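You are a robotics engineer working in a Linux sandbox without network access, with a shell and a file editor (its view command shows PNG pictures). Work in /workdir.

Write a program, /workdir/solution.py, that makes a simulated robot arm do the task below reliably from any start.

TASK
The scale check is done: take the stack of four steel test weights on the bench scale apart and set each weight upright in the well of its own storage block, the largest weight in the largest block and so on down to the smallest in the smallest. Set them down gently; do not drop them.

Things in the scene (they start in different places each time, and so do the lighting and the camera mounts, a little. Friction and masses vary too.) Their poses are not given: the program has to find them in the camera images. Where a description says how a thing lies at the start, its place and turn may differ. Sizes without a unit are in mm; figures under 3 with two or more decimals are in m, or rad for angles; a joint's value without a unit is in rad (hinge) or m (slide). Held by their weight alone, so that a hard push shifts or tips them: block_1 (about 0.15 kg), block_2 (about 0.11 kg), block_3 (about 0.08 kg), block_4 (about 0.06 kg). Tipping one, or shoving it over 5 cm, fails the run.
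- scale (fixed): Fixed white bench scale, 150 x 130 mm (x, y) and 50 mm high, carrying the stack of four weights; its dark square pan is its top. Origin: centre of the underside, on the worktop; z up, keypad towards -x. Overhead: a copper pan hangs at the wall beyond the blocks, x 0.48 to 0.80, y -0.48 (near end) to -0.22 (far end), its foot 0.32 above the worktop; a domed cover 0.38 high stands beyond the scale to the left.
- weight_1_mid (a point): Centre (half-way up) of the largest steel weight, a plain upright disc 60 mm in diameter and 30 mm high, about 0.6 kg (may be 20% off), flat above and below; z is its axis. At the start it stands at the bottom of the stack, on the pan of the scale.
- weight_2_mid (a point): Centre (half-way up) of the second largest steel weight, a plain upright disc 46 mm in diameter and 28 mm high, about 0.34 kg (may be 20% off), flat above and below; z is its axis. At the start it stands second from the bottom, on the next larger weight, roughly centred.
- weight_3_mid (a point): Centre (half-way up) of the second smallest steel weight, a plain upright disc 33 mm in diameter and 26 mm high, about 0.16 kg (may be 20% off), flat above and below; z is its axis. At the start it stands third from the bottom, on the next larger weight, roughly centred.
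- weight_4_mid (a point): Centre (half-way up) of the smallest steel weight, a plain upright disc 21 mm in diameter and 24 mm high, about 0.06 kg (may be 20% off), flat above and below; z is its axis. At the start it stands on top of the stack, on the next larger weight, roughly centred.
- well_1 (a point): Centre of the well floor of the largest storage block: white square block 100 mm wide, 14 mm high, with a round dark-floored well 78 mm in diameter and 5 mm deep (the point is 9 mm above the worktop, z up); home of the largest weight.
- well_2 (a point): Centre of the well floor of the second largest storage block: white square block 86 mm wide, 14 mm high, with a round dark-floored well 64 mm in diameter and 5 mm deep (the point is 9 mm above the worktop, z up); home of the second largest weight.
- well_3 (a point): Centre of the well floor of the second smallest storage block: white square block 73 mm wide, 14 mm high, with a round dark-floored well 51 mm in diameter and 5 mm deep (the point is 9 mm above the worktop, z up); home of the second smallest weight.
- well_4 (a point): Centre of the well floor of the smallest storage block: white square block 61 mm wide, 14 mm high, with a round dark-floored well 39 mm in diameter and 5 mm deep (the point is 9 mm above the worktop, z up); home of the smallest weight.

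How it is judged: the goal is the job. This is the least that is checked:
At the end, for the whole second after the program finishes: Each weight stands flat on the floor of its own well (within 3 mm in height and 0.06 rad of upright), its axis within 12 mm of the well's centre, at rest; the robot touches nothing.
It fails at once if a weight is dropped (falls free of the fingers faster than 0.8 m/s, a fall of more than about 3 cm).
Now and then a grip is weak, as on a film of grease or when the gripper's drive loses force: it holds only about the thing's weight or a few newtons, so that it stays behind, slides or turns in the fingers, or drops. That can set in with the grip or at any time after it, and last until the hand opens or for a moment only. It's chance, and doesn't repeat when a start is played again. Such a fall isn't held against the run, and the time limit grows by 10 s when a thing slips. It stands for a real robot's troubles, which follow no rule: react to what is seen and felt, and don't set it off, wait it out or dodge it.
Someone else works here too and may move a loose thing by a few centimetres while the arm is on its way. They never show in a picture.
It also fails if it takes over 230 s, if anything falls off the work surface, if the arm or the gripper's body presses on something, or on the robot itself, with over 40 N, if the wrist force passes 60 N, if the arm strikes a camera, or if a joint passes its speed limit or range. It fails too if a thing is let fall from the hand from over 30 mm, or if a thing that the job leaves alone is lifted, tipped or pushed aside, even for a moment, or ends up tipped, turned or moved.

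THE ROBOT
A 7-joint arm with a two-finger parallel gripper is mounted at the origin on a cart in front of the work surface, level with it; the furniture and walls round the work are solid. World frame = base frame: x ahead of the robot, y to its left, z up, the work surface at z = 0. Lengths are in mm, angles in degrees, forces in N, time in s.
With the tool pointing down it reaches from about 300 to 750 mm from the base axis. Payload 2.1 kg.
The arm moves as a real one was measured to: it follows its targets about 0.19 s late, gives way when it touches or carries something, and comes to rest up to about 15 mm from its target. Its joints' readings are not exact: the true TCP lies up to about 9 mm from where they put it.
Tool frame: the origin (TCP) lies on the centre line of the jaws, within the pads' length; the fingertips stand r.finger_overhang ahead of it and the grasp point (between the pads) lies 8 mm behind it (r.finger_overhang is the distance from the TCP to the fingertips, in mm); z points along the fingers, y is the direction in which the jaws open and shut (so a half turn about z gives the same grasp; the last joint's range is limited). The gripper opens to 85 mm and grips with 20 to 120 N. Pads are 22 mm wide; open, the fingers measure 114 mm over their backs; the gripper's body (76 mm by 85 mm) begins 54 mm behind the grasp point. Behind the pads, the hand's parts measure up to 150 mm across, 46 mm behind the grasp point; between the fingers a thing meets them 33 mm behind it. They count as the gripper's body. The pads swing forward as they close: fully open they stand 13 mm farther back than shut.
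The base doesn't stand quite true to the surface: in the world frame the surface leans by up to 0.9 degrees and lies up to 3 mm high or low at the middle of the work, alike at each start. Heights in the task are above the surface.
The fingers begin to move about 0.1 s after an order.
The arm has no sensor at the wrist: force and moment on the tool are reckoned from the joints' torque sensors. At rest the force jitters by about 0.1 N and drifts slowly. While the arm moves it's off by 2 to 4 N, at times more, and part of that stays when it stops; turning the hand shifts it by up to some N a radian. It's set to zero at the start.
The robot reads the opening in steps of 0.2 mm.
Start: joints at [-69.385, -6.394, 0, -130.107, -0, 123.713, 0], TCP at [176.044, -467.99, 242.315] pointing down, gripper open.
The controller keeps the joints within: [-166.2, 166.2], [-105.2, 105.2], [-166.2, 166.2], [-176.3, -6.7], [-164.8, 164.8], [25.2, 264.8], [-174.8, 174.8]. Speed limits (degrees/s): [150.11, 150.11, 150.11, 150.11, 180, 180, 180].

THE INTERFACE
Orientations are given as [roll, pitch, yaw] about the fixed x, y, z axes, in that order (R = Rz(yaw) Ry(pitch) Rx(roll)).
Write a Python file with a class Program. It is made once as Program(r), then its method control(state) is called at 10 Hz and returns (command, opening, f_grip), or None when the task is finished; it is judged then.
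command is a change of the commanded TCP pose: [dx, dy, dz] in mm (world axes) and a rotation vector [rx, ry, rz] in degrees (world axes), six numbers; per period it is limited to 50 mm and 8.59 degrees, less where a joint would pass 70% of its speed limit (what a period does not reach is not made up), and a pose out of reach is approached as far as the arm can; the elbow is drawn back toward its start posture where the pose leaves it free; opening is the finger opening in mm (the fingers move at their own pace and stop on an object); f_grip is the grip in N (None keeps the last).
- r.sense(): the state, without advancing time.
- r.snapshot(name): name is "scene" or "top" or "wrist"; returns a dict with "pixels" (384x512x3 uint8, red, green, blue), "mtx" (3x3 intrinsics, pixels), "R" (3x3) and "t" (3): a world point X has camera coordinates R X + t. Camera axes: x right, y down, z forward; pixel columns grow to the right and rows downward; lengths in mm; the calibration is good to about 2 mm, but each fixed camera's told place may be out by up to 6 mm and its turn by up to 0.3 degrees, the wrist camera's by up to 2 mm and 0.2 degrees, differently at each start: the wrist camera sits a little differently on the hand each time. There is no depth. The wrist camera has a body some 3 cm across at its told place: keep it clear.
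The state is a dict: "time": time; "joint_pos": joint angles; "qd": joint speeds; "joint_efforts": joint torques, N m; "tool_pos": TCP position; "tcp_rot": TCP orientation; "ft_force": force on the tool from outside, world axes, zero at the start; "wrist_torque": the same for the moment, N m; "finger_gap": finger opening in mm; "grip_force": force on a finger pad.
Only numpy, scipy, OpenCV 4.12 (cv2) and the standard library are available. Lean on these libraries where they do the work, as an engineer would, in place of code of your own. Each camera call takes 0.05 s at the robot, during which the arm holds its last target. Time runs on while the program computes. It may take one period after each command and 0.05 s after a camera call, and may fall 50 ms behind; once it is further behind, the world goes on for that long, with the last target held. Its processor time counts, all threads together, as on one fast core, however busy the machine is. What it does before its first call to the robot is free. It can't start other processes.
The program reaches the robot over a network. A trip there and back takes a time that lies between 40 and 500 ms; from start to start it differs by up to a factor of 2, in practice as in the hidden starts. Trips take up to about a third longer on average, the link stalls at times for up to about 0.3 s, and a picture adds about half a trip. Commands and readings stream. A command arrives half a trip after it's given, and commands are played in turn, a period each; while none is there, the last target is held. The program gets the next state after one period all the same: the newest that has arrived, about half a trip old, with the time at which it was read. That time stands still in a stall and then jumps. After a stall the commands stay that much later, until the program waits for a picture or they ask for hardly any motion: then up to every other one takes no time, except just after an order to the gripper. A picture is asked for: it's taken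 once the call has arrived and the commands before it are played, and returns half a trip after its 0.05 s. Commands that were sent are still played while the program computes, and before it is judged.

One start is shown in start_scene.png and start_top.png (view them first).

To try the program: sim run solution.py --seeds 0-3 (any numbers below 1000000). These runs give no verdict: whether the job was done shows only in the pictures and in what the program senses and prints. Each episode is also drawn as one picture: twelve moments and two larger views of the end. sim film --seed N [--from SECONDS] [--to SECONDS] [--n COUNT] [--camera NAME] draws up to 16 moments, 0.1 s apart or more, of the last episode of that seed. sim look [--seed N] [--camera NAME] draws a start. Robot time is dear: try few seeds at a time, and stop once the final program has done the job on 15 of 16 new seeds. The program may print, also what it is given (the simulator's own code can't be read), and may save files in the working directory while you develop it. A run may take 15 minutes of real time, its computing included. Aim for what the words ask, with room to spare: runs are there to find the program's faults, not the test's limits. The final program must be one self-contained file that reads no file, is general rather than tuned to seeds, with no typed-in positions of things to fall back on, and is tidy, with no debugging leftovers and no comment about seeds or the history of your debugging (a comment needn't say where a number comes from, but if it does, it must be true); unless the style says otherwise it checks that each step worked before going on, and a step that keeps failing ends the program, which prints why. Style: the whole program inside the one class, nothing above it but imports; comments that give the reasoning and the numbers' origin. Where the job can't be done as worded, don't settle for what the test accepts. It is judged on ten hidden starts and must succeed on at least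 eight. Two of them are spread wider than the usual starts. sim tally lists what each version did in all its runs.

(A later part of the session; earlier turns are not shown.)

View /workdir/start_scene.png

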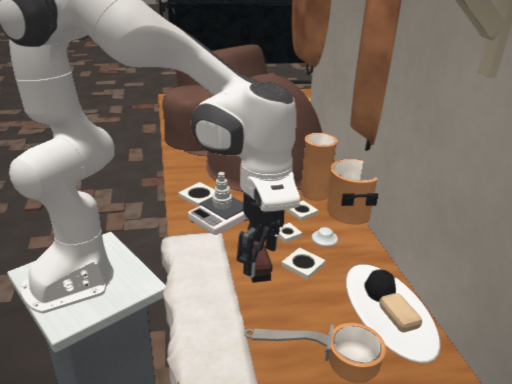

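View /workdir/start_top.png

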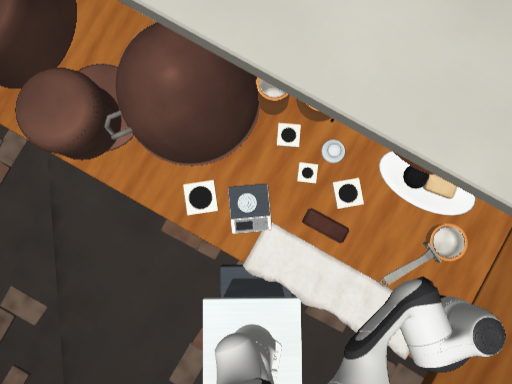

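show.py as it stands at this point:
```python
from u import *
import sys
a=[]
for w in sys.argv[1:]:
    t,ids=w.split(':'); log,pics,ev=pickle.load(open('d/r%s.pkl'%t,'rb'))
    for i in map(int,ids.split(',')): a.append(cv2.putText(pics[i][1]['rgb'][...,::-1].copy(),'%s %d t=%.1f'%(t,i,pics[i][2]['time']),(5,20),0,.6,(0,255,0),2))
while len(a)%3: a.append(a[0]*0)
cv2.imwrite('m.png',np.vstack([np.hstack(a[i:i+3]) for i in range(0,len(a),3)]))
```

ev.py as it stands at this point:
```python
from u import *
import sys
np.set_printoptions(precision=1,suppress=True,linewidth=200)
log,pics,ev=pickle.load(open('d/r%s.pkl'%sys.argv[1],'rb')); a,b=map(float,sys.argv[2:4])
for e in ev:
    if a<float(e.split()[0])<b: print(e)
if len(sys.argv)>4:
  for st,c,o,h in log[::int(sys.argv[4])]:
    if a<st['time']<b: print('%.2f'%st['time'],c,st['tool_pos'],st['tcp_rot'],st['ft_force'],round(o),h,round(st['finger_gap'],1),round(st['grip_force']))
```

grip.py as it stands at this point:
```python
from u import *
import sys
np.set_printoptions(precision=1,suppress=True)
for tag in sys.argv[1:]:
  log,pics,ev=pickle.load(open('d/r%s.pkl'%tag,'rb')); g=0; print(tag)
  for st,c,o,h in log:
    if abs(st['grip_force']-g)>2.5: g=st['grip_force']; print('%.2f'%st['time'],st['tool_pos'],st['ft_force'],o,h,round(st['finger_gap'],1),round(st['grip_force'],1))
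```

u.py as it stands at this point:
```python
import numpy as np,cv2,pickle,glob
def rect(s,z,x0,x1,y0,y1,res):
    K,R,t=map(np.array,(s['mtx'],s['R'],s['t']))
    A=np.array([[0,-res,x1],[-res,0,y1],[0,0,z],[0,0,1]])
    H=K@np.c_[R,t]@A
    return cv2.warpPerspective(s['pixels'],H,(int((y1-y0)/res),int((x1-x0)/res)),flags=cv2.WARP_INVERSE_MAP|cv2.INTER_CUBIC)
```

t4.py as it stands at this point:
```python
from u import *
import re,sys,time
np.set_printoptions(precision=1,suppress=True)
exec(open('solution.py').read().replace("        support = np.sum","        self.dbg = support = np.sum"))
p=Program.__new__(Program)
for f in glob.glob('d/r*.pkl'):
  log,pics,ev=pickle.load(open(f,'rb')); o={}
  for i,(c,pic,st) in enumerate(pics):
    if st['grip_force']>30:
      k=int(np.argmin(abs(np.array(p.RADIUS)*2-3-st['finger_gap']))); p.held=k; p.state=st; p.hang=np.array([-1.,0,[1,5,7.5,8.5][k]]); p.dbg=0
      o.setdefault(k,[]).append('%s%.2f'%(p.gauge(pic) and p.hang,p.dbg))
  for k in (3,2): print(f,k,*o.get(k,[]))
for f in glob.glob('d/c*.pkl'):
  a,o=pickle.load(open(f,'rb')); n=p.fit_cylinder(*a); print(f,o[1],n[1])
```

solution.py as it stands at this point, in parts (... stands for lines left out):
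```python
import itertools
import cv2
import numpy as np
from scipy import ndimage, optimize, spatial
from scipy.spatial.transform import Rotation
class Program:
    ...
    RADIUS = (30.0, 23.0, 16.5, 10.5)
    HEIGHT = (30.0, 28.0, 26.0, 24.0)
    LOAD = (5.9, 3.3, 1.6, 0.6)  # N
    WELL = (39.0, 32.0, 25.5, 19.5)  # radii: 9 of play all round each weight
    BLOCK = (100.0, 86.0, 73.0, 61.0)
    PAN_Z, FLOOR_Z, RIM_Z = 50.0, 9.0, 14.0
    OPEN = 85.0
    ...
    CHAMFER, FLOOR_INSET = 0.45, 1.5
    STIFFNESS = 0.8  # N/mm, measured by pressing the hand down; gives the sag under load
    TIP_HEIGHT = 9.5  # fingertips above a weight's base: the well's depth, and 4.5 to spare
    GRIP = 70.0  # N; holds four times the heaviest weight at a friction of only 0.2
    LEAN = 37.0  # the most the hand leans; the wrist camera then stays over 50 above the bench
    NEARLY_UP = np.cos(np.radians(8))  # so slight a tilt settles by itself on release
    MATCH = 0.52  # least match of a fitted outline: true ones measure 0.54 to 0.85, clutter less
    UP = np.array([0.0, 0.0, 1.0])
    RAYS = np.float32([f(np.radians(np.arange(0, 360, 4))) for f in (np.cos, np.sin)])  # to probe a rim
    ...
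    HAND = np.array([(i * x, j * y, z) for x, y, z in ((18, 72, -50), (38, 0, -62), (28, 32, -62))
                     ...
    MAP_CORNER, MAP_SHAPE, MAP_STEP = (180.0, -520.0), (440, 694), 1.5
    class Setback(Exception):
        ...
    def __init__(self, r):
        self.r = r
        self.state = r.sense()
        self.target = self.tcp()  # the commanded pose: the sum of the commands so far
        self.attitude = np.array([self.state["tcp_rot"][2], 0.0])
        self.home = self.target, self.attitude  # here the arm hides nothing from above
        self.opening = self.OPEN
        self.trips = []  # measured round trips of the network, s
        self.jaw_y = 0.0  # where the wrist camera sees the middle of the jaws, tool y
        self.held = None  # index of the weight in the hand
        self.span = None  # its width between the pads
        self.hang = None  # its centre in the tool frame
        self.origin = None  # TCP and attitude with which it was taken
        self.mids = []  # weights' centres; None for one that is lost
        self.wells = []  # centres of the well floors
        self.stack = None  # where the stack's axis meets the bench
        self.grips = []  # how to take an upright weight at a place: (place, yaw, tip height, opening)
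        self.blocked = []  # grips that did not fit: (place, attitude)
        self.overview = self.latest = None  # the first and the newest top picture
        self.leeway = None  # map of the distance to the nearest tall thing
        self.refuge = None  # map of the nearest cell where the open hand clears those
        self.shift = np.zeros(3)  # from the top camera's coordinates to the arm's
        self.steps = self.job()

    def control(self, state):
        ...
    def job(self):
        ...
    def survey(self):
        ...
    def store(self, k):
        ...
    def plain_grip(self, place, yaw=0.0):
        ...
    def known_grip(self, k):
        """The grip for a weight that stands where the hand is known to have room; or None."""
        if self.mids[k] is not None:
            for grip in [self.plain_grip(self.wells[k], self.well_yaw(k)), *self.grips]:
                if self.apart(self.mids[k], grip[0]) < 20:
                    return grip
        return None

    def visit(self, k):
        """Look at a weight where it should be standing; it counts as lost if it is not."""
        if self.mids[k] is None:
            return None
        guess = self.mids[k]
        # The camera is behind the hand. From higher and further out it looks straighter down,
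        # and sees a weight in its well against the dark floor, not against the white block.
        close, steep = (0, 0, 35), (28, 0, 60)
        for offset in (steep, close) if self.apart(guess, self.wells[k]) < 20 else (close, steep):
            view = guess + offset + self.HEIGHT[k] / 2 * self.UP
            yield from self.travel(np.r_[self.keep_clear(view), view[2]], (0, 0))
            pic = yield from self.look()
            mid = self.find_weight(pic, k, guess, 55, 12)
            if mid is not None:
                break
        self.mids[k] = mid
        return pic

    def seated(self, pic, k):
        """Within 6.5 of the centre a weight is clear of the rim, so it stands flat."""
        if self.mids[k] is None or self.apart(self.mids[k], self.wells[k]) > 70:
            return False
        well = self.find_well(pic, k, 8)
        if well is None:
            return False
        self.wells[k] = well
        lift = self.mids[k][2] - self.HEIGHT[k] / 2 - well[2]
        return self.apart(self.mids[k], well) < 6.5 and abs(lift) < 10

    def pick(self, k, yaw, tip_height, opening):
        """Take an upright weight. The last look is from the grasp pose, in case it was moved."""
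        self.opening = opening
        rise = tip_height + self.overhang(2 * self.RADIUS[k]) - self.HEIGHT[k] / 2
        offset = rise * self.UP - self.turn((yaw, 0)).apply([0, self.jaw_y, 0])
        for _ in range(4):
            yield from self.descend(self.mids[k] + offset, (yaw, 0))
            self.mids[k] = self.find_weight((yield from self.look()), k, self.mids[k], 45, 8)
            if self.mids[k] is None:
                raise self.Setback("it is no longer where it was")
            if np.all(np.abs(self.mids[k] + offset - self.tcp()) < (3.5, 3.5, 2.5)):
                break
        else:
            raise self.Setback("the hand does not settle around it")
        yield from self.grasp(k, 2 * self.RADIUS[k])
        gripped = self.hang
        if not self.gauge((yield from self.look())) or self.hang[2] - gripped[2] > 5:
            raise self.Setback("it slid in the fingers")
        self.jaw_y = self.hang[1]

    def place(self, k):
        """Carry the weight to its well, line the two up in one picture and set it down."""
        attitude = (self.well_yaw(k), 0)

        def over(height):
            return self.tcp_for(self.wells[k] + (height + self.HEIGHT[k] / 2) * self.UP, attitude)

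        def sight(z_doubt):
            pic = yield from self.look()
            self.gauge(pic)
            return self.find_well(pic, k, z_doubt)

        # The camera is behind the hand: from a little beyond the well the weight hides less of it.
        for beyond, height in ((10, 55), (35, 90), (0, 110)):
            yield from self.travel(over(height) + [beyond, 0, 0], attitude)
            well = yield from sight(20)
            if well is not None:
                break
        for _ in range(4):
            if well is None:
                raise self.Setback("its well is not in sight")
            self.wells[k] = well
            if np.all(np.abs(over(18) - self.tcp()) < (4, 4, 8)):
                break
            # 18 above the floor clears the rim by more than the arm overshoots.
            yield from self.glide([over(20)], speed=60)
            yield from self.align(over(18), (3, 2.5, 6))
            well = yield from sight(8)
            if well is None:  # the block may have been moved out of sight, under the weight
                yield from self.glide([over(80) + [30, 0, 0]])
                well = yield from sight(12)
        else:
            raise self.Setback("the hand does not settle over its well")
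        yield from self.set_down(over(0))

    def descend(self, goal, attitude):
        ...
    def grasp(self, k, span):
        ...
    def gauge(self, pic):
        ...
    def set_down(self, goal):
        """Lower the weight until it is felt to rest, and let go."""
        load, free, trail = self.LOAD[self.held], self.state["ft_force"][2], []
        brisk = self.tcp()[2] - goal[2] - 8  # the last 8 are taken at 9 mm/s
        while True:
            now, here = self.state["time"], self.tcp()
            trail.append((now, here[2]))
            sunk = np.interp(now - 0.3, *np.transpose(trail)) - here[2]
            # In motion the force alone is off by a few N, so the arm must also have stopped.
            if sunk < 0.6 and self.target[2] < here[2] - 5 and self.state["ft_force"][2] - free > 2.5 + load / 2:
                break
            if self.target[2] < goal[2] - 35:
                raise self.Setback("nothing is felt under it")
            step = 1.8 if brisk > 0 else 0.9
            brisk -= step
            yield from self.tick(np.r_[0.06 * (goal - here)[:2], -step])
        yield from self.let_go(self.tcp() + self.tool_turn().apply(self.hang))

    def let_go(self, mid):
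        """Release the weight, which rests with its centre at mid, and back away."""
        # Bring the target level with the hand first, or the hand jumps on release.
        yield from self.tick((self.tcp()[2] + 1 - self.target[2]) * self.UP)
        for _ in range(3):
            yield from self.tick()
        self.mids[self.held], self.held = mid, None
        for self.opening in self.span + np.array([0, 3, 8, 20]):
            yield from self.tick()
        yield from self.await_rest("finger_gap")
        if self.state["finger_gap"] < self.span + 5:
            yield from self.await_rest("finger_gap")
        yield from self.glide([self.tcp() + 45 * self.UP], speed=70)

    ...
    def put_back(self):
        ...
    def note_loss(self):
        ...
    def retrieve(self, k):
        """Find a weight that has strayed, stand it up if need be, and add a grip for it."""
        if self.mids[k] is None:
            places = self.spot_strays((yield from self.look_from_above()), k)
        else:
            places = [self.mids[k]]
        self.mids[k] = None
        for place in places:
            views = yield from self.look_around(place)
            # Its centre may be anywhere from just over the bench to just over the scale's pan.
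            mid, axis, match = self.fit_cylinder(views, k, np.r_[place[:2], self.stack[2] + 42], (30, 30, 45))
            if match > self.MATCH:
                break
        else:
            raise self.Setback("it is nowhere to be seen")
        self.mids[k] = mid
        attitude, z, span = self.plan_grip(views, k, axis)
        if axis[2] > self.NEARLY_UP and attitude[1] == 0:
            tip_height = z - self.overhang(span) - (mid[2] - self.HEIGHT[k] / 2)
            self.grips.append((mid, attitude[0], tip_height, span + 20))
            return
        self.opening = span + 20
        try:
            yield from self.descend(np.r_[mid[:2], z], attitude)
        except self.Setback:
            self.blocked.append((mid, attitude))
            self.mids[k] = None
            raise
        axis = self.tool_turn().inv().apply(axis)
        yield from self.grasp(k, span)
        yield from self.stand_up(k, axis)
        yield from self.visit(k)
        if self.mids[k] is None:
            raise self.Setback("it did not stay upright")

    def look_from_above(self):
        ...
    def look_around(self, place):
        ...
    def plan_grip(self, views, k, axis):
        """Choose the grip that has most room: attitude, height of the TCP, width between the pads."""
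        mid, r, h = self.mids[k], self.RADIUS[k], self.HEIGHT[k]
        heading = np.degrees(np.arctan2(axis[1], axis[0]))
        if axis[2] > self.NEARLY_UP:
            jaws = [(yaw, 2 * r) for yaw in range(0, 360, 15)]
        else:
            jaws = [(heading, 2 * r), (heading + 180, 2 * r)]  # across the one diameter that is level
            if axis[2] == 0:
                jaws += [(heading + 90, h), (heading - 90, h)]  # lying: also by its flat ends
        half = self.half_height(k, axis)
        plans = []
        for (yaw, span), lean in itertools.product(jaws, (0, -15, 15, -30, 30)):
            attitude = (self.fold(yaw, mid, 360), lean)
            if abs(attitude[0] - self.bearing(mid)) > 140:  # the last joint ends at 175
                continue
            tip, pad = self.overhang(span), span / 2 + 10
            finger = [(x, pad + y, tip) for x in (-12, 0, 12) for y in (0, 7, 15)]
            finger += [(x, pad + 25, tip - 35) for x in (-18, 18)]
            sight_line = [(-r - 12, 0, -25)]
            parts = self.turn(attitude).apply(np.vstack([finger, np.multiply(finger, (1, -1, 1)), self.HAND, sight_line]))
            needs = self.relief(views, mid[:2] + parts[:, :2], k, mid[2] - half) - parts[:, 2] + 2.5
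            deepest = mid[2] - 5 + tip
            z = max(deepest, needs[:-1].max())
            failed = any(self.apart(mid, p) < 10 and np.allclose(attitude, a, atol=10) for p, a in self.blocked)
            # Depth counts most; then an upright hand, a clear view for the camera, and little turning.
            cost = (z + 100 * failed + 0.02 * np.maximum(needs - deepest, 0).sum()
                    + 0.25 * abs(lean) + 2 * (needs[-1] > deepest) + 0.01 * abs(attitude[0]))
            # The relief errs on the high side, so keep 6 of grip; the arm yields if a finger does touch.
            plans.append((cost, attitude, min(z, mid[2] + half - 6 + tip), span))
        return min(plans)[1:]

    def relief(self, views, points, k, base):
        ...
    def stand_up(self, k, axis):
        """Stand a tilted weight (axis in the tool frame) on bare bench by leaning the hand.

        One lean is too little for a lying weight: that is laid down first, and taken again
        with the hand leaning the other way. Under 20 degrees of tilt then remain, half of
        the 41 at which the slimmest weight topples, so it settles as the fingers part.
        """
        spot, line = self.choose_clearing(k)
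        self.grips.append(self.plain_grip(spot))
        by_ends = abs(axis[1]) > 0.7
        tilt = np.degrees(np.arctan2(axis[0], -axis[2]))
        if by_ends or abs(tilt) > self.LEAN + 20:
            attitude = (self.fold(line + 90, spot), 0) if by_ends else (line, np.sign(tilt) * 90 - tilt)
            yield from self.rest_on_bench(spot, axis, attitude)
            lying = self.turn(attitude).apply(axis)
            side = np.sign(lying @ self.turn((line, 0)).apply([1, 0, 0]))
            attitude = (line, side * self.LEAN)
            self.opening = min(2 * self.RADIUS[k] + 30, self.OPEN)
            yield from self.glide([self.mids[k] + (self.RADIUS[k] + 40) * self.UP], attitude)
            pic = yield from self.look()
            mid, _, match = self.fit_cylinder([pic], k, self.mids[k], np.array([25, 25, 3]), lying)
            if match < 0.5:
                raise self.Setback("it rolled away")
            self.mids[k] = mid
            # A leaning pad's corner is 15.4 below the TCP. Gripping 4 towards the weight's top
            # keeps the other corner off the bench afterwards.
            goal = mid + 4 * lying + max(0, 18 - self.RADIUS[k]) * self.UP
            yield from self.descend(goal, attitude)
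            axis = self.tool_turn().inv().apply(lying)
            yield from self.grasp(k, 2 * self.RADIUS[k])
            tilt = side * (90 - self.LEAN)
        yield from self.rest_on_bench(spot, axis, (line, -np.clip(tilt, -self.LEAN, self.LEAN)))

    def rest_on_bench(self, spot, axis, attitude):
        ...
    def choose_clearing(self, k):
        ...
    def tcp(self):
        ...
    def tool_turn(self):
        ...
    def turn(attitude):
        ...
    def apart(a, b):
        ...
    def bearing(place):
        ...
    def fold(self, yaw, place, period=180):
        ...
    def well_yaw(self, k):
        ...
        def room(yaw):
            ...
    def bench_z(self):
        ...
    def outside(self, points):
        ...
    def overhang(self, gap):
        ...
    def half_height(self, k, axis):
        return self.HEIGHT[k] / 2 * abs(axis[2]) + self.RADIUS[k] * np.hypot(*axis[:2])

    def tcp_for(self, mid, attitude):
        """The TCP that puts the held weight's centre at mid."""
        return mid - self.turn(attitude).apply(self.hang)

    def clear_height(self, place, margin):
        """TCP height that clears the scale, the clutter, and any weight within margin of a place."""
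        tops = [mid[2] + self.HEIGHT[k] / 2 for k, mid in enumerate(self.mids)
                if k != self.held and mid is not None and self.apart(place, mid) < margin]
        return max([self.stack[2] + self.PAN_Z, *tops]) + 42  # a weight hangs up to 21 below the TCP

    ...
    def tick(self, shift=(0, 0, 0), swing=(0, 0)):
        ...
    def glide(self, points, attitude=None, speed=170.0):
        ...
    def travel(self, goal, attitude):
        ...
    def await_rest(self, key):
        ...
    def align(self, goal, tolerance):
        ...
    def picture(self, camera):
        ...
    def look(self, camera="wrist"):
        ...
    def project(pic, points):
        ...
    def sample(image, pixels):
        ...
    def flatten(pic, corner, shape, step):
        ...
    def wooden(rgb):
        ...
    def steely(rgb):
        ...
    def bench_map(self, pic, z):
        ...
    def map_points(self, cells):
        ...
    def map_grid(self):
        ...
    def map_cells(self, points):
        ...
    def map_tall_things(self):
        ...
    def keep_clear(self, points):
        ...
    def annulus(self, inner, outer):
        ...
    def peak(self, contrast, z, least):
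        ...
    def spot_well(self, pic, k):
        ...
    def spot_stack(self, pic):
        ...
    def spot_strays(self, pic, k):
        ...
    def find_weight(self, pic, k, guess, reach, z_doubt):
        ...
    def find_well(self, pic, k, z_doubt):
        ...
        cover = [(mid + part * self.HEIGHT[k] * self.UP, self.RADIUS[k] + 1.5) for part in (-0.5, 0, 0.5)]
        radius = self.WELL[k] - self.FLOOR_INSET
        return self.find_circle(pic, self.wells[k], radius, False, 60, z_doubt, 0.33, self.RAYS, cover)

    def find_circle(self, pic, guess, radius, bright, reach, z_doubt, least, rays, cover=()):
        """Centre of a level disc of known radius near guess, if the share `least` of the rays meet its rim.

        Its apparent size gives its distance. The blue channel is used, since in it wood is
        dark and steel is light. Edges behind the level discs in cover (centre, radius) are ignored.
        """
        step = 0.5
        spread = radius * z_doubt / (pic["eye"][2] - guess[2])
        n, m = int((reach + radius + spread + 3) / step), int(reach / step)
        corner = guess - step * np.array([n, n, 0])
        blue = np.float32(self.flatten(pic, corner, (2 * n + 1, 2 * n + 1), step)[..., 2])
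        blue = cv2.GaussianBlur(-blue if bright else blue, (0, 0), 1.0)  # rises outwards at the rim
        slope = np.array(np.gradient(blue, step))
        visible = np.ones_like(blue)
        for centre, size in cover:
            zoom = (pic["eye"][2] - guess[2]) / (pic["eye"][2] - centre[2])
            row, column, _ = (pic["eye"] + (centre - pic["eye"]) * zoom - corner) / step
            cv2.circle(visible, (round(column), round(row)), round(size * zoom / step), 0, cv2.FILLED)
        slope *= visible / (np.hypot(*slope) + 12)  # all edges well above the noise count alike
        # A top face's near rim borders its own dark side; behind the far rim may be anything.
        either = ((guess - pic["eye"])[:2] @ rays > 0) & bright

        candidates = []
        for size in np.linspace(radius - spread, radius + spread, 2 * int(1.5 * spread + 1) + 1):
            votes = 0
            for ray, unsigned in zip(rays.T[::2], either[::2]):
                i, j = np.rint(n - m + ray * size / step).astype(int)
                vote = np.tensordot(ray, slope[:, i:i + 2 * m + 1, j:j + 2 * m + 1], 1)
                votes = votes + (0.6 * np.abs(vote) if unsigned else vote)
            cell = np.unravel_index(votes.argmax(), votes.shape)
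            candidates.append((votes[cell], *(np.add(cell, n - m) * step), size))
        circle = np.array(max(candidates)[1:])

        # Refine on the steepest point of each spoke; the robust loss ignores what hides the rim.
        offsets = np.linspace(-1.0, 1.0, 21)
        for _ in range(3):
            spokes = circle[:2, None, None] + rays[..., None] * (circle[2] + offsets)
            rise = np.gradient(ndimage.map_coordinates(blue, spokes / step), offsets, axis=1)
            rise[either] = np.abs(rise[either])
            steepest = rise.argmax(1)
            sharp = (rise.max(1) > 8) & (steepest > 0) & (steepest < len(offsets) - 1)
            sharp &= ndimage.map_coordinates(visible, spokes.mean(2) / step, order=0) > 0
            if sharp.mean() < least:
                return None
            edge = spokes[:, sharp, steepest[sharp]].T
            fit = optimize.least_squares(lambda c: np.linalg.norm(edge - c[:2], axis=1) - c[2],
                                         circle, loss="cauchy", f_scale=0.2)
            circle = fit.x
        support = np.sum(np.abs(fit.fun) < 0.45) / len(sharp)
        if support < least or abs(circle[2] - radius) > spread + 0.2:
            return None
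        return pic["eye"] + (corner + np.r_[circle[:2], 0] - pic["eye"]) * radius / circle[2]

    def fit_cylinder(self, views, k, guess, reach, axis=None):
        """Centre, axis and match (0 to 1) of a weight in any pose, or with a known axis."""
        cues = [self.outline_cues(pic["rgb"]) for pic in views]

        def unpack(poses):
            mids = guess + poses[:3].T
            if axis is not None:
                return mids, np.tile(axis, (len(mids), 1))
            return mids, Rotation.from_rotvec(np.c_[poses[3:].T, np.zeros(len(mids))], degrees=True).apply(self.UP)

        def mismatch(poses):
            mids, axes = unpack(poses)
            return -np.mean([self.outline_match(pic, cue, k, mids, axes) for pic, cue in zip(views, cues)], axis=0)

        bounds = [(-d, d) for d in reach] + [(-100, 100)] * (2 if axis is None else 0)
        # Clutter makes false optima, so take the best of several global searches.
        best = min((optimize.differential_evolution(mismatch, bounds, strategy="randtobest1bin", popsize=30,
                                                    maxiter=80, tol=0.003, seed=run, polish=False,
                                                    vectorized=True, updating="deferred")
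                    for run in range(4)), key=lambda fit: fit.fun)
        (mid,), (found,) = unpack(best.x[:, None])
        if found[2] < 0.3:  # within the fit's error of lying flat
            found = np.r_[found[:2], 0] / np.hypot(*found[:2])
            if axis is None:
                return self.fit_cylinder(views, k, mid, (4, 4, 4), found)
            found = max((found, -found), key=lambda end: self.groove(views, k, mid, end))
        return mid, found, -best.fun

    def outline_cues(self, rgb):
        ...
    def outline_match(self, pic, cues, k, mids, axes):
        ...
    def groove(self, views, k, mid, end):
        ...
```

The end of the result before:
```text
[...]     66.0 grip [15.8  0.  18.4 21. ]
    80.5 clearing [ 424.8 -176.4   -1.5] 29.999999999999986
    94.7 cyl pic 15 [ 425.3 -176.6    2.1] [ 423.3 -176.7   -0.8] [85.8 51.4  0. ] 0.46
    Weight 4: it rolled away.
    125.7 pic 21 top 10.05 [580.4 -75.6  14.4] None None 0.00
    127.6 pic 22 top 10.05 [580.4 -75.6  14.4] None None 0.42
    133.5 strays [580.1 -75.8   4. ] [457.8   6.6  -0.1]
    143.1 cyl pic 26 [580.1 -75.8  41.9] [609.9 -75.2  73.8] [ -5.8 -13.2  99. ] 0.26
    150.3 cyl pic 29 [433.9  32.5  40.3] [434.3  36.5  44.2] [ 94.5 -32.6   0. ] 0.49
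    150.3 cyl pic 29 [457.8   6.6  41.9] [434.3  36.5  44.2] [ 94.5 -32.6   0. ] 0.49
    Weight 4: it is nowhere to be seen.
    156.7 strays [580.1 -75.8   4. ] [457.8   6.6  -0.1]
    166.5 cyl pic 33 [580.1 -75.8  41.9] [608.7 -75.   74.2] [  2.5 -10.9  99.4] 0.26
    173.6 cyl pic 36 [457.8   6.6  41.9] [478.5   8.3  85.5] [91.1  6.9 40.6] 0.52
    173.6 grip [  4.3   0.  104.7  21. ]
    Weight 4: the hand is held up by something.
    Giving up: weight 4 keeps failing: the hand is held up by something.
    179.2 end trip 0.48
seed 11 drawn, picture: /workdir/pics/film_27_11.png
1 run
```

```bash
cd /workdir; python3 show.py 62227:25,30,7 99008:7,28,19 57365:14,15,16,17,20,21; python3 ev.py 62227 112 121 3; python3 ev.py 57365 66 128; python3 grip.py 57365; python3 ev.py 99008 117 130
```

View /workdir/m.png

```text
112.2 pic 24 top 29.55 [ 454.3 -174.2   52. ] [ 454.8 -174.4   51.8] [ 0.7 -1.7 12.9] 0.94
112.2 pic 24 well 37.5 [ 457.1 -176.7    3.4] [ 456.9 -175.7    4. ] [  2.8  -3.  -35. ] 0.53
117.9 set down 1 [ 458.1 -176.    19. ]
119.8 pic 25 top 29.55 [ 458.1 -176.    34. ] [ 458.7 -178.    34.1] [-26.2  -2.5 -58.7] 0.88
119.8 pic 25 well 37.5 [ 456.9 -175.7    4. ] None None 0.40
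112.28 [ 463.8 -177.    45.2] [ 454.1 -172.7   39. ] [-179.7    1.4   -0.4] [-1.   0.8 -5.9] 0 0 57.1 76
112.49 [ 464.1 -177.3   39.8] [ 454.1 -172.7   39. ] [-179.7    1.4   -0.4] [-0.9  0.7 -5.8] 0 0 57.1 76
112.91 [ 464.5 -177.5   36.2] [ 454.  -172.6   38.8] [-179.7    1.4   -0.4] [-0.8  0.8 -5.5] 0 0 57.1 76
113.19 [ 464.9 -177.8   33.5] [ 453.3 -172.4   36. ] [-179.6    1.5   -0.5] [-0.6  1.  -5.4] 0 0 57.1 76
113.47 [ 465.5 -178.1   30.8] [ 453.2 -172.5   30.8] [-179.6    1.6   -0.5] [-0.2  1.  -6.3] 0 0 57.1 76
113.78 [ 465.9 -178.3   28.1] [ 453.8 -172.8   27. ] [-179.6    1.6   -0.5] [-0.9  0.1 -5.4] 0 0 57.1 76
114.08 [ 466.3 -178.5   25.4] [ 454.4 -173.1   24.6] [-179.6    1.6   -0.5] [ 0.   0.9 -4.9] 0 0 57.1 76
114.38 [ 466.5 -178.6   22.7] [ 454.8 -173.3   22. ] [-179.6    1.6   -0.5] [ 0.4  0.4 -4.3] 0 0 57.1 76
114.63 [ 466.6 -178.7   20. ] [ 455.8 -173.7   21.3] [-179.6    1.5   -0.5] [-0.7  1.4 -2.5] 0 0 57.1 76
114.95 [ 466.5 -178.7   17.3] [ 456.7 -174.1   21.2] [-179.6    1.3   -0.5] [-1.3  1.4 -1.5] 0 0 57.1 76
115.29 [ 466.4 -178.7   22.1] [ 457.4 -174.3   21.1] [-179.7    1.2   -0.5] [-1.3  1.5  0.3] 0 0 57.1 77
115.57 [ 466.4 -178.7   22.1] [ 457.8 -174.5   21.1] [-179.7    1.1   -0.5] [-1.6  1.4  2.1] 0 0 57.1 77
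115.87 [ 466.4 -178.7   22.1] [ 458.2 -174.6   21. ] [-179.7    1.    -0.5] [-2.4  1.4  4.2] 68 None 57.1 77
116.17 [ 466.4 -178.7   22.1] [ 458.4 -174.7   21.1] [-179.7    1.    -0.6] [-1.7  1.2  0.5] 80 None 57.1 77
116.51 [ 466.4 -178.7   22.1] [ 458.9 -174.9   20.8] [-179.7    1.    -0.6] [-0.   1.2  1.7] 80 None 62.9 0
116.80 [ 466.4 -178.7   22.1] [ 461.7 -176.1   22.4] [-179.8    0.7   -0.6] [0.5 0.5 1.2] 80 None 79.9 0
117.10 [ 465.8 -178.3   27.8] [ 461.7 -176.1   22.4] [-179.8    0.7   -0.6] [0.4 0.4 1. ] 80 None 79.9 0
117.38 [ 463.7 -177.2   48.5] [ 461.7 -176.1   22.4] [-179.8    0.7   -0.6] [0.4 0.3 1. ] 80 None 79.9 0
117.63 [ 461.9 -176.2   65.9] [ 461.8 -176.    22.4] [-179.8    0.7   -0.6] [0.4 0.4 0.9] 80 None 79.9 0
118.00 [ 461.7 -176.1   80.7] [ 466.2 -177.4   28. ] [180.    0.   -0.6] [-0.5  0.2  0.3] 80 None 79.9 0
118.28 [ 482.6 -176.2   94. ] [ 469.9 -178.1   47.4] [179.9  -0.5  -0.5] [ 0.  -0.   0.2] 80 None 79.9 0
118.59 [ 486.4 -176.2   94. ] [ 470.  -177.8   63.3] [179.9  -0.7  -0.5] [-1.   0.3 -0.4] 80 None 79.9 0
118.88 [ 486.4 -176.2   94. ] [ 470.4 -176.7   81.3] [-180.    -0.6   -0.4] [-1.   0.3  1.3] 80 None 79.9 0
120.05 [ 468.5 -176.3   70.3] [ 485.  -175.6   92.9] [-180.    -0.9    0.2] [0.2 0.2 1.3] 85 None 79.9 0
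120.42 [ 458.7 -176.3   57.4] [ 485.  -175.6   92.9] [-180.    -0.9    0.2] [0.2 0.2 1.1] 85 None 79.9 0
120.71 [ 458.7 -176.3   57.4] [ 483.9 -175.2   90.9] [-179.9   -0.7    0.2] [0.5 0.4 2. ] 85 None 85.1 0
80.5 clearing [ 424.8 -176.4   -1.5] 29.999999999999986
91.7 set down 4 [ 425.3 -176.6    2.1]
94.7 cyl pic 15 [ 425.3 -176.6    2.1] [ 423.3 -176.7   -0.8] [85.8 51.4  0. ] 0.46
98.8 pic 16 top 10.05 [ 425.3 -176.6   14.1] [ 422.4 -176.5    9.9] [  1.9  -0.3 -34.8] 0.53
103.5 pic 17 top 10.05 [ 422.4 -176.5    9.9] [ 423.2 -176.     9.3] [ 0.4 -0.   2.7] 0.57
108.0 pic 18 top 10.05 [ 429.  -177.2   28. ] [ 434.1 -177.2   23.2] [ 3.9 -0.  -2.9] 0.73
111.7 pic 19 top 10.05 [579.7 -86.4  78.2] [579.1 -86.2  78.4] [ 3.4  0.4 -2.6] 0.75
111.7 pic 19 well 18.0 [571.5 -88.3   3.3] [580.5 -76.1   2.8] [  4.7  10.4 -78.3] 0.83
116.1 pic 20 top 10.05 [581.7 -77.5  45.5] [582.2 -77.7  45.4] [ 3.6  0.1 -2.8] 0.75
116.1 pic 20 well 18.0 [580.5 -76.1   2.8] [580.1 -75.8   4. ] [  1.5   2.  -44.3] 0.66
123.8 set down 4 [580.4 -75.6   2.4]
125.7 pic 21 top 10.05 [580.4 -75.6  14.4] None None 0.00
127.6 pic 22 top 10.05 [580.4 -75.6  14.4] None None 0.42
57365
13.88 [458.8   6.6 154.2] [ 1.8 -0.8  3. ] 0.0 None 19.9 8.5
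14.01 [459.4   6.5 154.6] [ 1.7 -0.2  0.4] 0.0 None 17.2 68.4
14.28 [459.2   6.5 154.3] [1.8 0.5 1.4] 0.0 None 19.9 9.9
16.61 [459.2   6.5 154.3] [1.7 0.1 0.7] 41.0 None 20.9 0.4
27.12 [457.5   6.2 152.7] [ 0.6 -0.5  0.3] 0.0 None 19.5 17.4
27.29 [458.1   6.1 152.9] [ 1.3 -0.2  1.9] 0.0 None 17.4 68.6
27.46 [458.2   6.1 152.9] [ 1.5 -0.   0.4] 0.0 None 19.3 20.0
27.49 [458.1   6.1 152.8] [ 1.7 -0.2  0.1] 0.0 None 19.5 14.2
29.73 [458.1   6.2 152.6] [ 1.5 -0.5  0.9] 41.0 None 20.9 0.4
39.97 [459.7   5.9 153. ] [ 0.6  0.5 -0.4] 0.0 None 19.5 17.5
40.15 [460.3   5.9 153.1] [ 0.4  0.2 -0.4] 0.0 None 17.4 68.4
40.25 [460.4   5.8 153.2] [ 0.6  0.5 -1.2] 0.0 None 18.8 28.6
40.33 [460.3   5.8 153. ] [0.6 0.5 0.3] 0.0 None 19.3 19.2
42.43 [460.3   5.8 152.7] [1.2 0.8 0.6] 41.0 None 20.9 0.5
53.01 [461.2   5.7 152.7] [ 0.9  0.6 -0.2] 0.0 None 19.5 17.4
53.10 [461.9   5.7 153.1] [1.3 0.4 0.9] 0.0 None 17.4 68.3
57.23 [514.5 -36.4 173.9] [0.3 0.4 0.3] 0.0 3 22.1 0.0
75.78 [547.4 -45.1  20.7] [-0.3  1.1  6.6] 41.0 None 41.0 2.6
78.37 [548.8 -45.3  20.7] [-0.3 -1.6 12.3] 0.0 None 38.7 5.6
78.74 [552.8 -46.1  22.1] [-0.1 -1.6 10.4] 0.0 None 19.3 9.7
78.84 [553.2 -46.1  22.3] [-0.4  0.2 11.3] 0.0 None 15.7 31.9
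78.97 [553.3 -45.9  22.5] [-0.2  1.6 13.7] 0.0 None 12.8 61.2
80.67 [553.8 -45.3  23.1] [0.9 1.2 0.4] 0.0 3 12.8 58.0
90.17 [ 433.7 -174.3   21.3] [0.4 0.6 1.5] 41.0 None 20.3 0.1
104.82 [ 423.  -175.5    6.7] [-4.3  0.6  8.9] 0.0 None 27.1 3.5
104.91 [ 423.8 -174.7    7. ] [-0.5  0.   3.1] 0.0 None 23.0 0.9
104.97 [ 424.  -174.5    7.1] [-2.   1.4  5.1] 0.0 None 19.7 22.5
105.12 [ 424.5 -174.6    7.4] [0.8 0.7 1.3] 0.0 None 17.8 67.7
120.81 [577.4 -75.9  17.1] [-1.3  0.3  6.5] 24.0 None 17.8 70.3
121.44 [577.8 -76.   16.9] [-0.2  0.2  1.9] 41.0 None 20.9 11.6
121.54 [577.7 -76.   16.8] [-0.   0.1  1.4] 41.0 None 23.4 22.9
121.62 [577.6 -76.   16.6] [-0.2  0.2  2.8] 41.0 None 25.9 51.8
176.31 [476.5   8.2 151.9] [ 1.2 -0.7  5.4] 41.0 None 26.3 66.5
177.92 [483.3   7.9 151.5] [-3.  -0.2 22.9] 41.0 None 26.3 70.0
178.22 [487.2   7.9 151.2] [-3.4 -0.5 28. ] 41.0 None 26.3 72.9
117.8 pic 26 top 29.55 [ 620.  -142.4   33.3] [ 620.6 -144.    32.8] [-25.   -1.7 -59.1] 0.86
117.8 pic 26 well 37.5 [ 619.3 -142.3    2.9] [ 619.4 -143.7    2.2] [-26.2  -1.4 -89.6] 0.58
117.8 seated 1 [ 1.2 -0.3  0.5]
120.8 pic 27 top 10.05 [ 412.2 -249.    34.5] [ 410.4 -249.6   44.7] [-32.6   0.1 -44.8] 0.64
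120.8 pic 27 well 18.0 [ 413.3 -249.1    0.9] [ 413.1 -249.6    0.6] [-29.9   0.1 -88.8] 0.68
128.1 pic 28 top 10.05 [ 410.4 -249.6   44.7] None None 0.59
```

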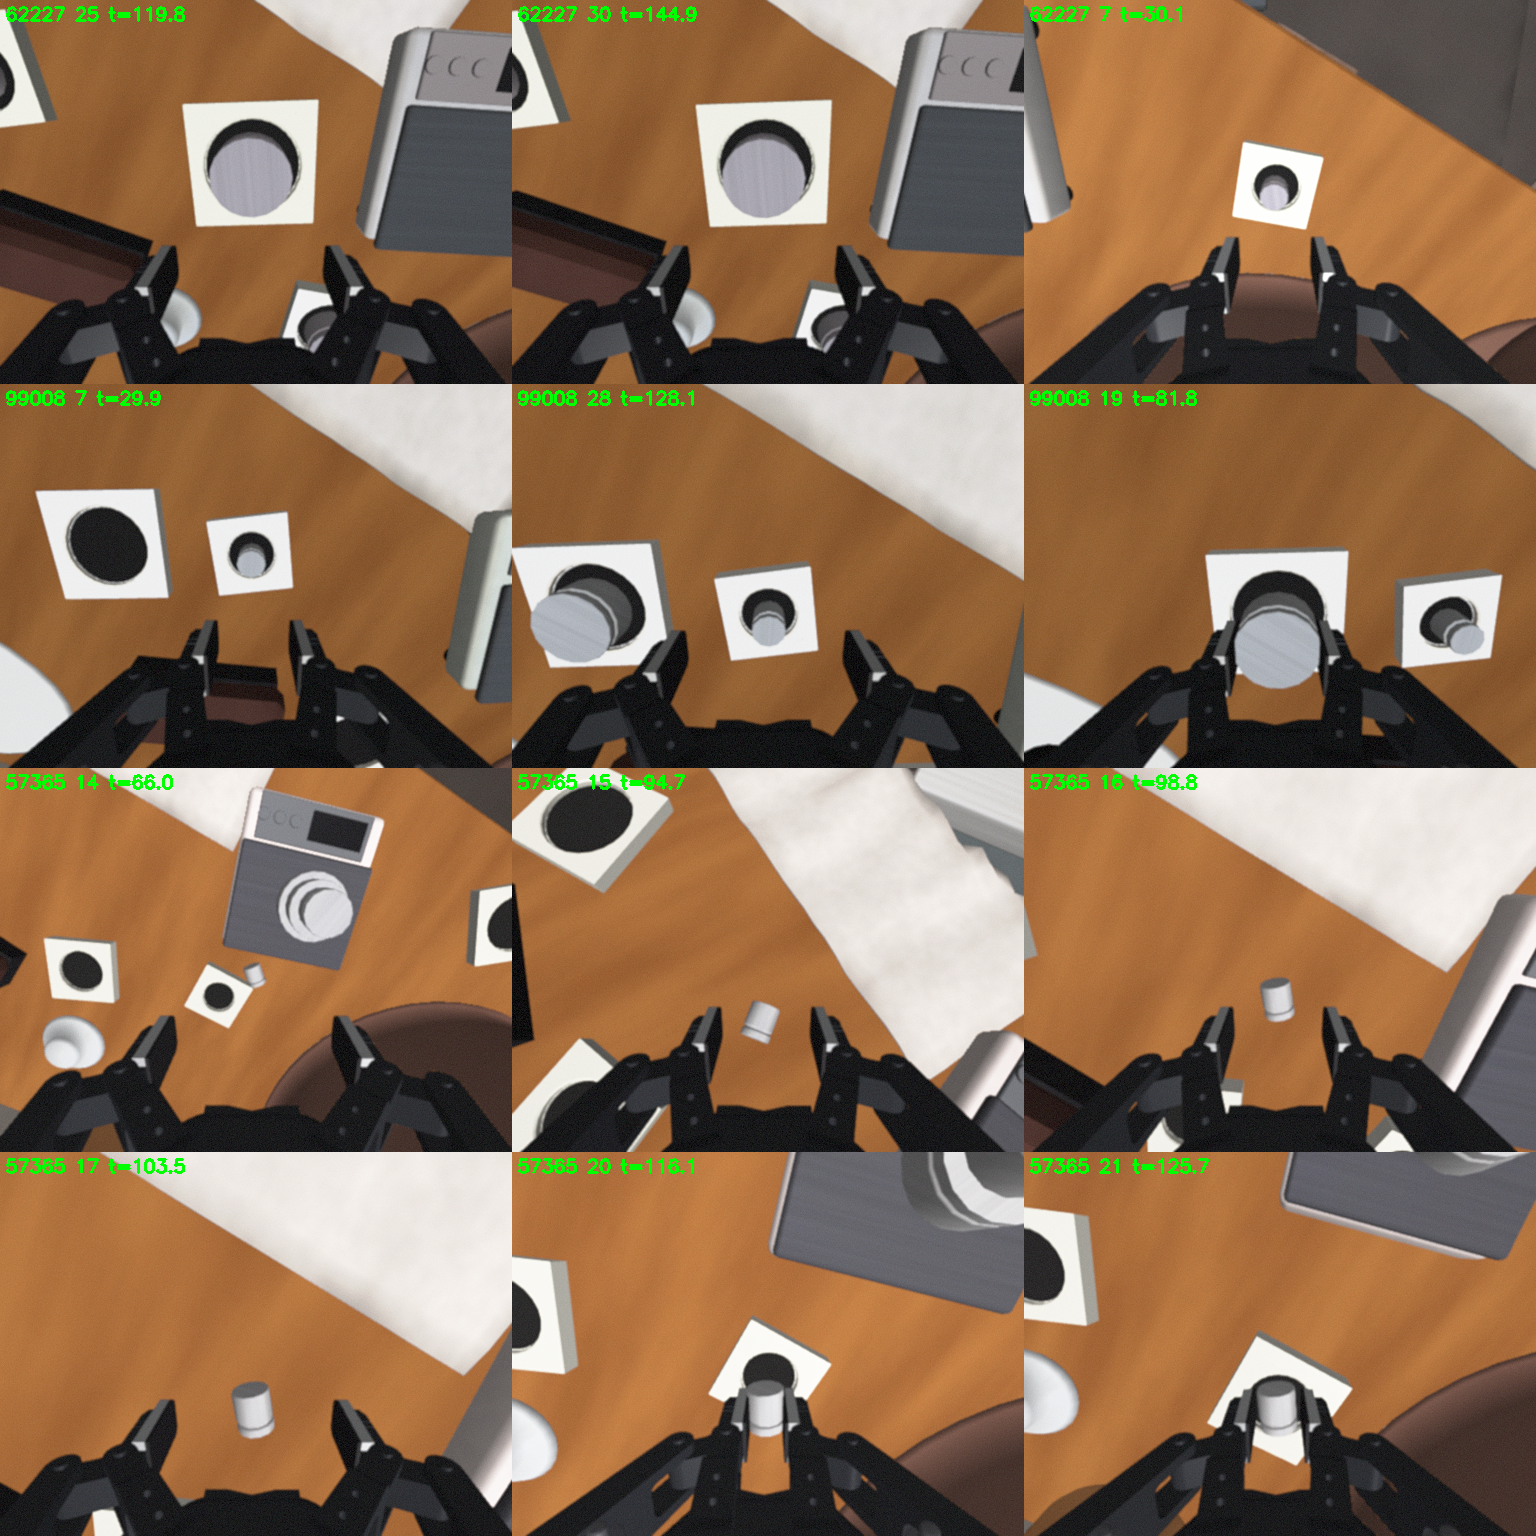

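```bash
cd /workdir; python3 - <<'E'
exec(open('ed.py').read())
rep('''        Its apparent size gives its distance. The blue''','''        Its apparent size gives its height, within z_doubt of the guess (0: the height is known).
        The blue''')
rep('''channel is used, since in it wood is
        dark and steel is light. Edges''','''channel is used, since in it wood is dark and steel is light.
        Edges''')
rep('''        slope *= visible / (np.hypot(*slope) + 12)  # all edges well above the noise count alike
''','''        # Least slope of a rim, grey levels a mm. A floor's rim is strong, with fainter ones beside it.
        faint = 8 if bright else 22
        slope *= visible / (np.hypot(*slope) + 1.5 * faint)  # all edges well above that count alike
''')
rep("2 * int(1.5 * spread + 1) + 1","2 * int(np.ceil(1.5 * spread)) + 1")
rep("rise.max(1) > 8","rise.max(1) > faint")
sect("            fit = optimize.least_squares(lambda c","        return pic[\"eye\"] + (corner",'''            fit = optimize.least_squares(
                lambda c: np.linalg.norm(edge - c[:2], axis=1) - (c[2] if z_doubt else radius),
                circle if z_doubt else circle[:2], loss="cauchy", f_scale=0.2)
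            circle[:len(fit.x)] = fit.x
        support = np.sum(np.abs(fit.fun) < 0.45) / len(sharp)
        if support < least or abs(circle[2] - radius) > spread + 0.2:
            return None
        if bright:  # a flat face is evenly lit; the flank of a lying weight is not
            face = circle[:2, None, None] + rays[..., None] * np.linspace(0.3 * circle[2], circle[2] - 2, 6)
            dim, light = np.percentile(-ndimage.map_coordinates(blue, face / step, order=1), (4, 96))
            if dim < 0.8 * light:
                return None
''')
sect("    def visit(self, k):","    def pick(",'''    def visit(self, k):
        """Look at a weight where it should be standing; it counts as lost if it is not."""
        guess = self.mids[k]
        if guess is None:
            return None
        # In a well many rims lie close together and spoil the size, but there the height is known.
        z_doubt = 12
        if k in self.placed:
            guess, z_doubt = np.r_[guess[:2], self.wells[k][2] + self.HEIGHT[k] / 2], 0
        top = guess + self.HEIGHT[k] / 2 * self.UP
        views = [top + (0, 0, 35), top + (40, 0, 50)]  # the second looks straighter down
        if self.apart(top, self.tcp()) < 6 and self.target[2] < top[2] + 5:
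            views.insert(0, None)  # the hand is still around it: look from here
        for view in views:
            if view is not None:
                yield from self.travel(np.r_[self.keep_clear(view), view[2]], (0, 0))
            pic = yield from self.look()
            mid = self.find_weight(pic, k, guess, 55, z_doubt)
            if mid is not None:
                break
        self.mids[k] = mid
        return pic

    def seated(self, pic, k):
        """Set down within 6 of the centre, a weight is clear of the rim, so it stands flat.

        One that fell in does not count: it may be propped on the rim, its top leaning inwards.
        """
        if k in self.placed and self.mids[k] is not None:
            well = self.find_well(pic, k, 0)
            if well is not None:
                self.wells[k] = well
            if self.apart(self.mids[k], self.wells[k]) < 6:
                return True
        self.placed.discard(k)
        return False

''')
rep("        yield from self.set_down(over(0))\n","        yield from self.set_down(over(0))\n        self.placed.add(k)\n")
rep("        self.wells = []  #","        self.placed = set()  # weights that have been set down in their wells\n        self.wells = []  #")
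rep("self.mids[k], 45, 8)","self.mids[k], 45, 12)")
rep('''        yield from self.glide([self.tcp() + 45 * self.UP], speed=70)
''','')
rep('''        yield from self.let_go(self.tcp() + self.tool_turn().apply(self.hang))
''','''        yield from self.let_go(self.tcp() + self.tool_turn().apply(self.hang))
        yield from self.glide([self.tcp() + 45 * self.UP], speed=70)
''')
rep("felt to rest, and let go.","felt to rest, let go and back away.")
rep("at mid, and back away.","at mid.")
rep("0.06 * (goal - here)","0.04 * (goal - here)")
rep("if match > self.MATCH:","if match > self.MATCH and not self.occupied(mid):")
rep('''    def clear_height(''','''    def occupied(self, place):
        """True if a weight centred at place would overlap one whose place is known."""
        return any(mid is not None and self.apart(place, mid) < r + 5 and abs(place[2] - mid[2]) < h / 2 + 5
                   for mid, r, h in zip(self.mids, self.RADIUS, self.HEIGHT))

    def clear_height(''')
rep("                return mids, np.tile(axis, (len(mids), 1))","                return mids, Rotation.from_rotvec(np.outer(poses[3], self.UP), degrees=True).apply(axis)")
rep("[(-100, 100)] * (2 if axis is None else 0)","([(-100, 100)] * 2 if axis is None else [(-40, 40)])")
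rep("or with a known axis.","or lying roughly along axis.")
sect("            mid, _, match = self.fit_cylinder([pic]","            # A leaning pad",'''            mid, seen, match = self.fit_cylinder([pic], k, self.mids[k], (25, 25, 4), lying)
            if match < self.MATCH:
                raise self.Setback("it rolled away")
            self.mids[k], lying = mid, seen * np.sign(seen @ lying)
            attitude = (line + (self.bearing(lying) - line + 90) % 180 - 90, attitude[1])
''')
rep("np.degrees(np.arctan2(axis[1], axis[0]))","self.bearing(axis)")
save()
E
cat > t6.py <<'E'
from u import *
import re,sys,time
np.set_printoptions(precision=1,suppress=True,linewidth=200)
exec(open('solution.py').read().replace("        support = np.sum","        self.dbg = support = np.sum").replace("            if dim < 0.8","            self.ev=dim/light\n            if dim < 0.8"))
p=Program.__new__(Program); G=lambda t:[np.array(x.split(),float) for x in re.findall(r'\[(.*?)\]',t)]
S={}
def rec(n,*v): S.setdefault(n,[]).append(v)
for f in sorted(glob.glob('d/r?????.pkl')+glob.glob('d/r????.pkl')):
  log,pics,ev=pickle.load(open(f,'rb')); p.wells={}; p.mids={}; fresh=None; placed=set(); lastw=None
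  for e in ev:
    A=e.split()
    if A[1]=='set':
      k=int(A[3])-1
      if k in p.wells and p.apart(G(e)[0],p.wells[k])<8: placed.add(k)
    if A[1]!='pic': continue
    c,pic,st=pics[int(A[2])]; p.state=st; g=G(e); p.dbg=p.ev=0; old=g[1] if len(g)>1 else None
    if A[3]=='top':
      k=Program.RADIUS.index(round(float(A[4])+.45,1)); p.held=k if st['grip_force']>5 else None; h=np.array([0,0,p.HEIGHT[k]/2]); guess=g[0]-h
      if p.held is None and k in placed:
        guess[2]=p.wells[k][2]+h[2]; m=p.find_weight(pic,k,guess,55,0); d,v=p.dbg,p.ev
        if m is None: print('SEAT fail',f,A[2],k,d,v); continue
        p.mids[k]=m; w=p.find_well(pic,k,0)
        if w is None: print('SEATWELL fail',f,A[2],k,p.dbg); continue
        rec('seat sup,even,wellsup,off,wellmove',d,v,p.dbg,p.apart(m,w),p.apart(w,p.wells[k])); continue
      m=p.find_weight(pic,k,guess,55 if p.held is None else 15,14); new=None if m is None else m+h
      if m is not None:
        p.mids[k]=m; p.hang=p.tool_turn().inv().apply(m-p.tcp()); rec('top' if p.held is None else 'held',p.dbg,p.ev)
    else:
      k=Program.WELL.index(float(A[4])+1.5)
      if st['grip_force']<5: continue
      p.held=k; p.wells[k]=g[0]; new=p.find_well(pic,k,20 if st['tool_pos'][2]>62 else 8)
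      if new is not None: p.wells[k]=new; rec('well',p.dbg)
    if (old is None)!=(new is None) or (old is not None and np.abs(old-new).max()>2): print(f,A[2:5],old,new,'%.2f %.2f'%(p.dbg,p.ev))
np.set_printoptions(precision=2)
for n,v in S.items(): print(n,len(v),'\n',np.percentile(v,(0,3,50,97,100),axis=0).T)
E
python3 t6.py
```

```text
d/r18264.pkl ['4', 'top', '10.05'] [545.8   0.6 163.4] [536.9   0.8 179.4] 1.00 0.97
d/r57365.pkl ['11', 'top', '10.05'] [542.6 -45.4  15.9] None 0.57 0.69
d/r57365.pkl ['16', 'top', '10.05'] [ 422.4 -176.5    9.9] None 0.50 0.75
d/r57365.pkl ['17', 'top', '10.05'] [ 423.2 -176.     9.3] None 0.53 0.75
d/r71571.pkl ['16', 'top', '16.05'] [507.6 -70.1  21.9] None 0.73 0.51
d/r71571.pkl ['17', 'top', '16.05'] [507.6 -69.9  22. ] None 0.72 0.51
SEAT fail d/r99008.pkl 13 2 0.4666666666666667 0
top 108 
 [[0.8  0.81 0.94 1.   1.  ]
 [0.91 0.94 0.96 0.97 0.98]]
held 137 
 [[0.73 0.87 0.98 1.   1.  ]
 [0.87 0.93 0.96 0.98 0.99]]
well 86 
 [[0.4  0.53 0.61 1.   1.  ]]
seat sup,even,wellsup,off,wellmove 71 
 [[0.51 0.53 0.84 0.94 0.96]
 [0.91 0.93 0.96 0.98 0.99]
 [0.56 0.57 0.66 0.76 0.78]
 [0.21 0.26 1.57 3.69 4.93]
 [0.05 0.12 0.74 1.53 1.55]]
```

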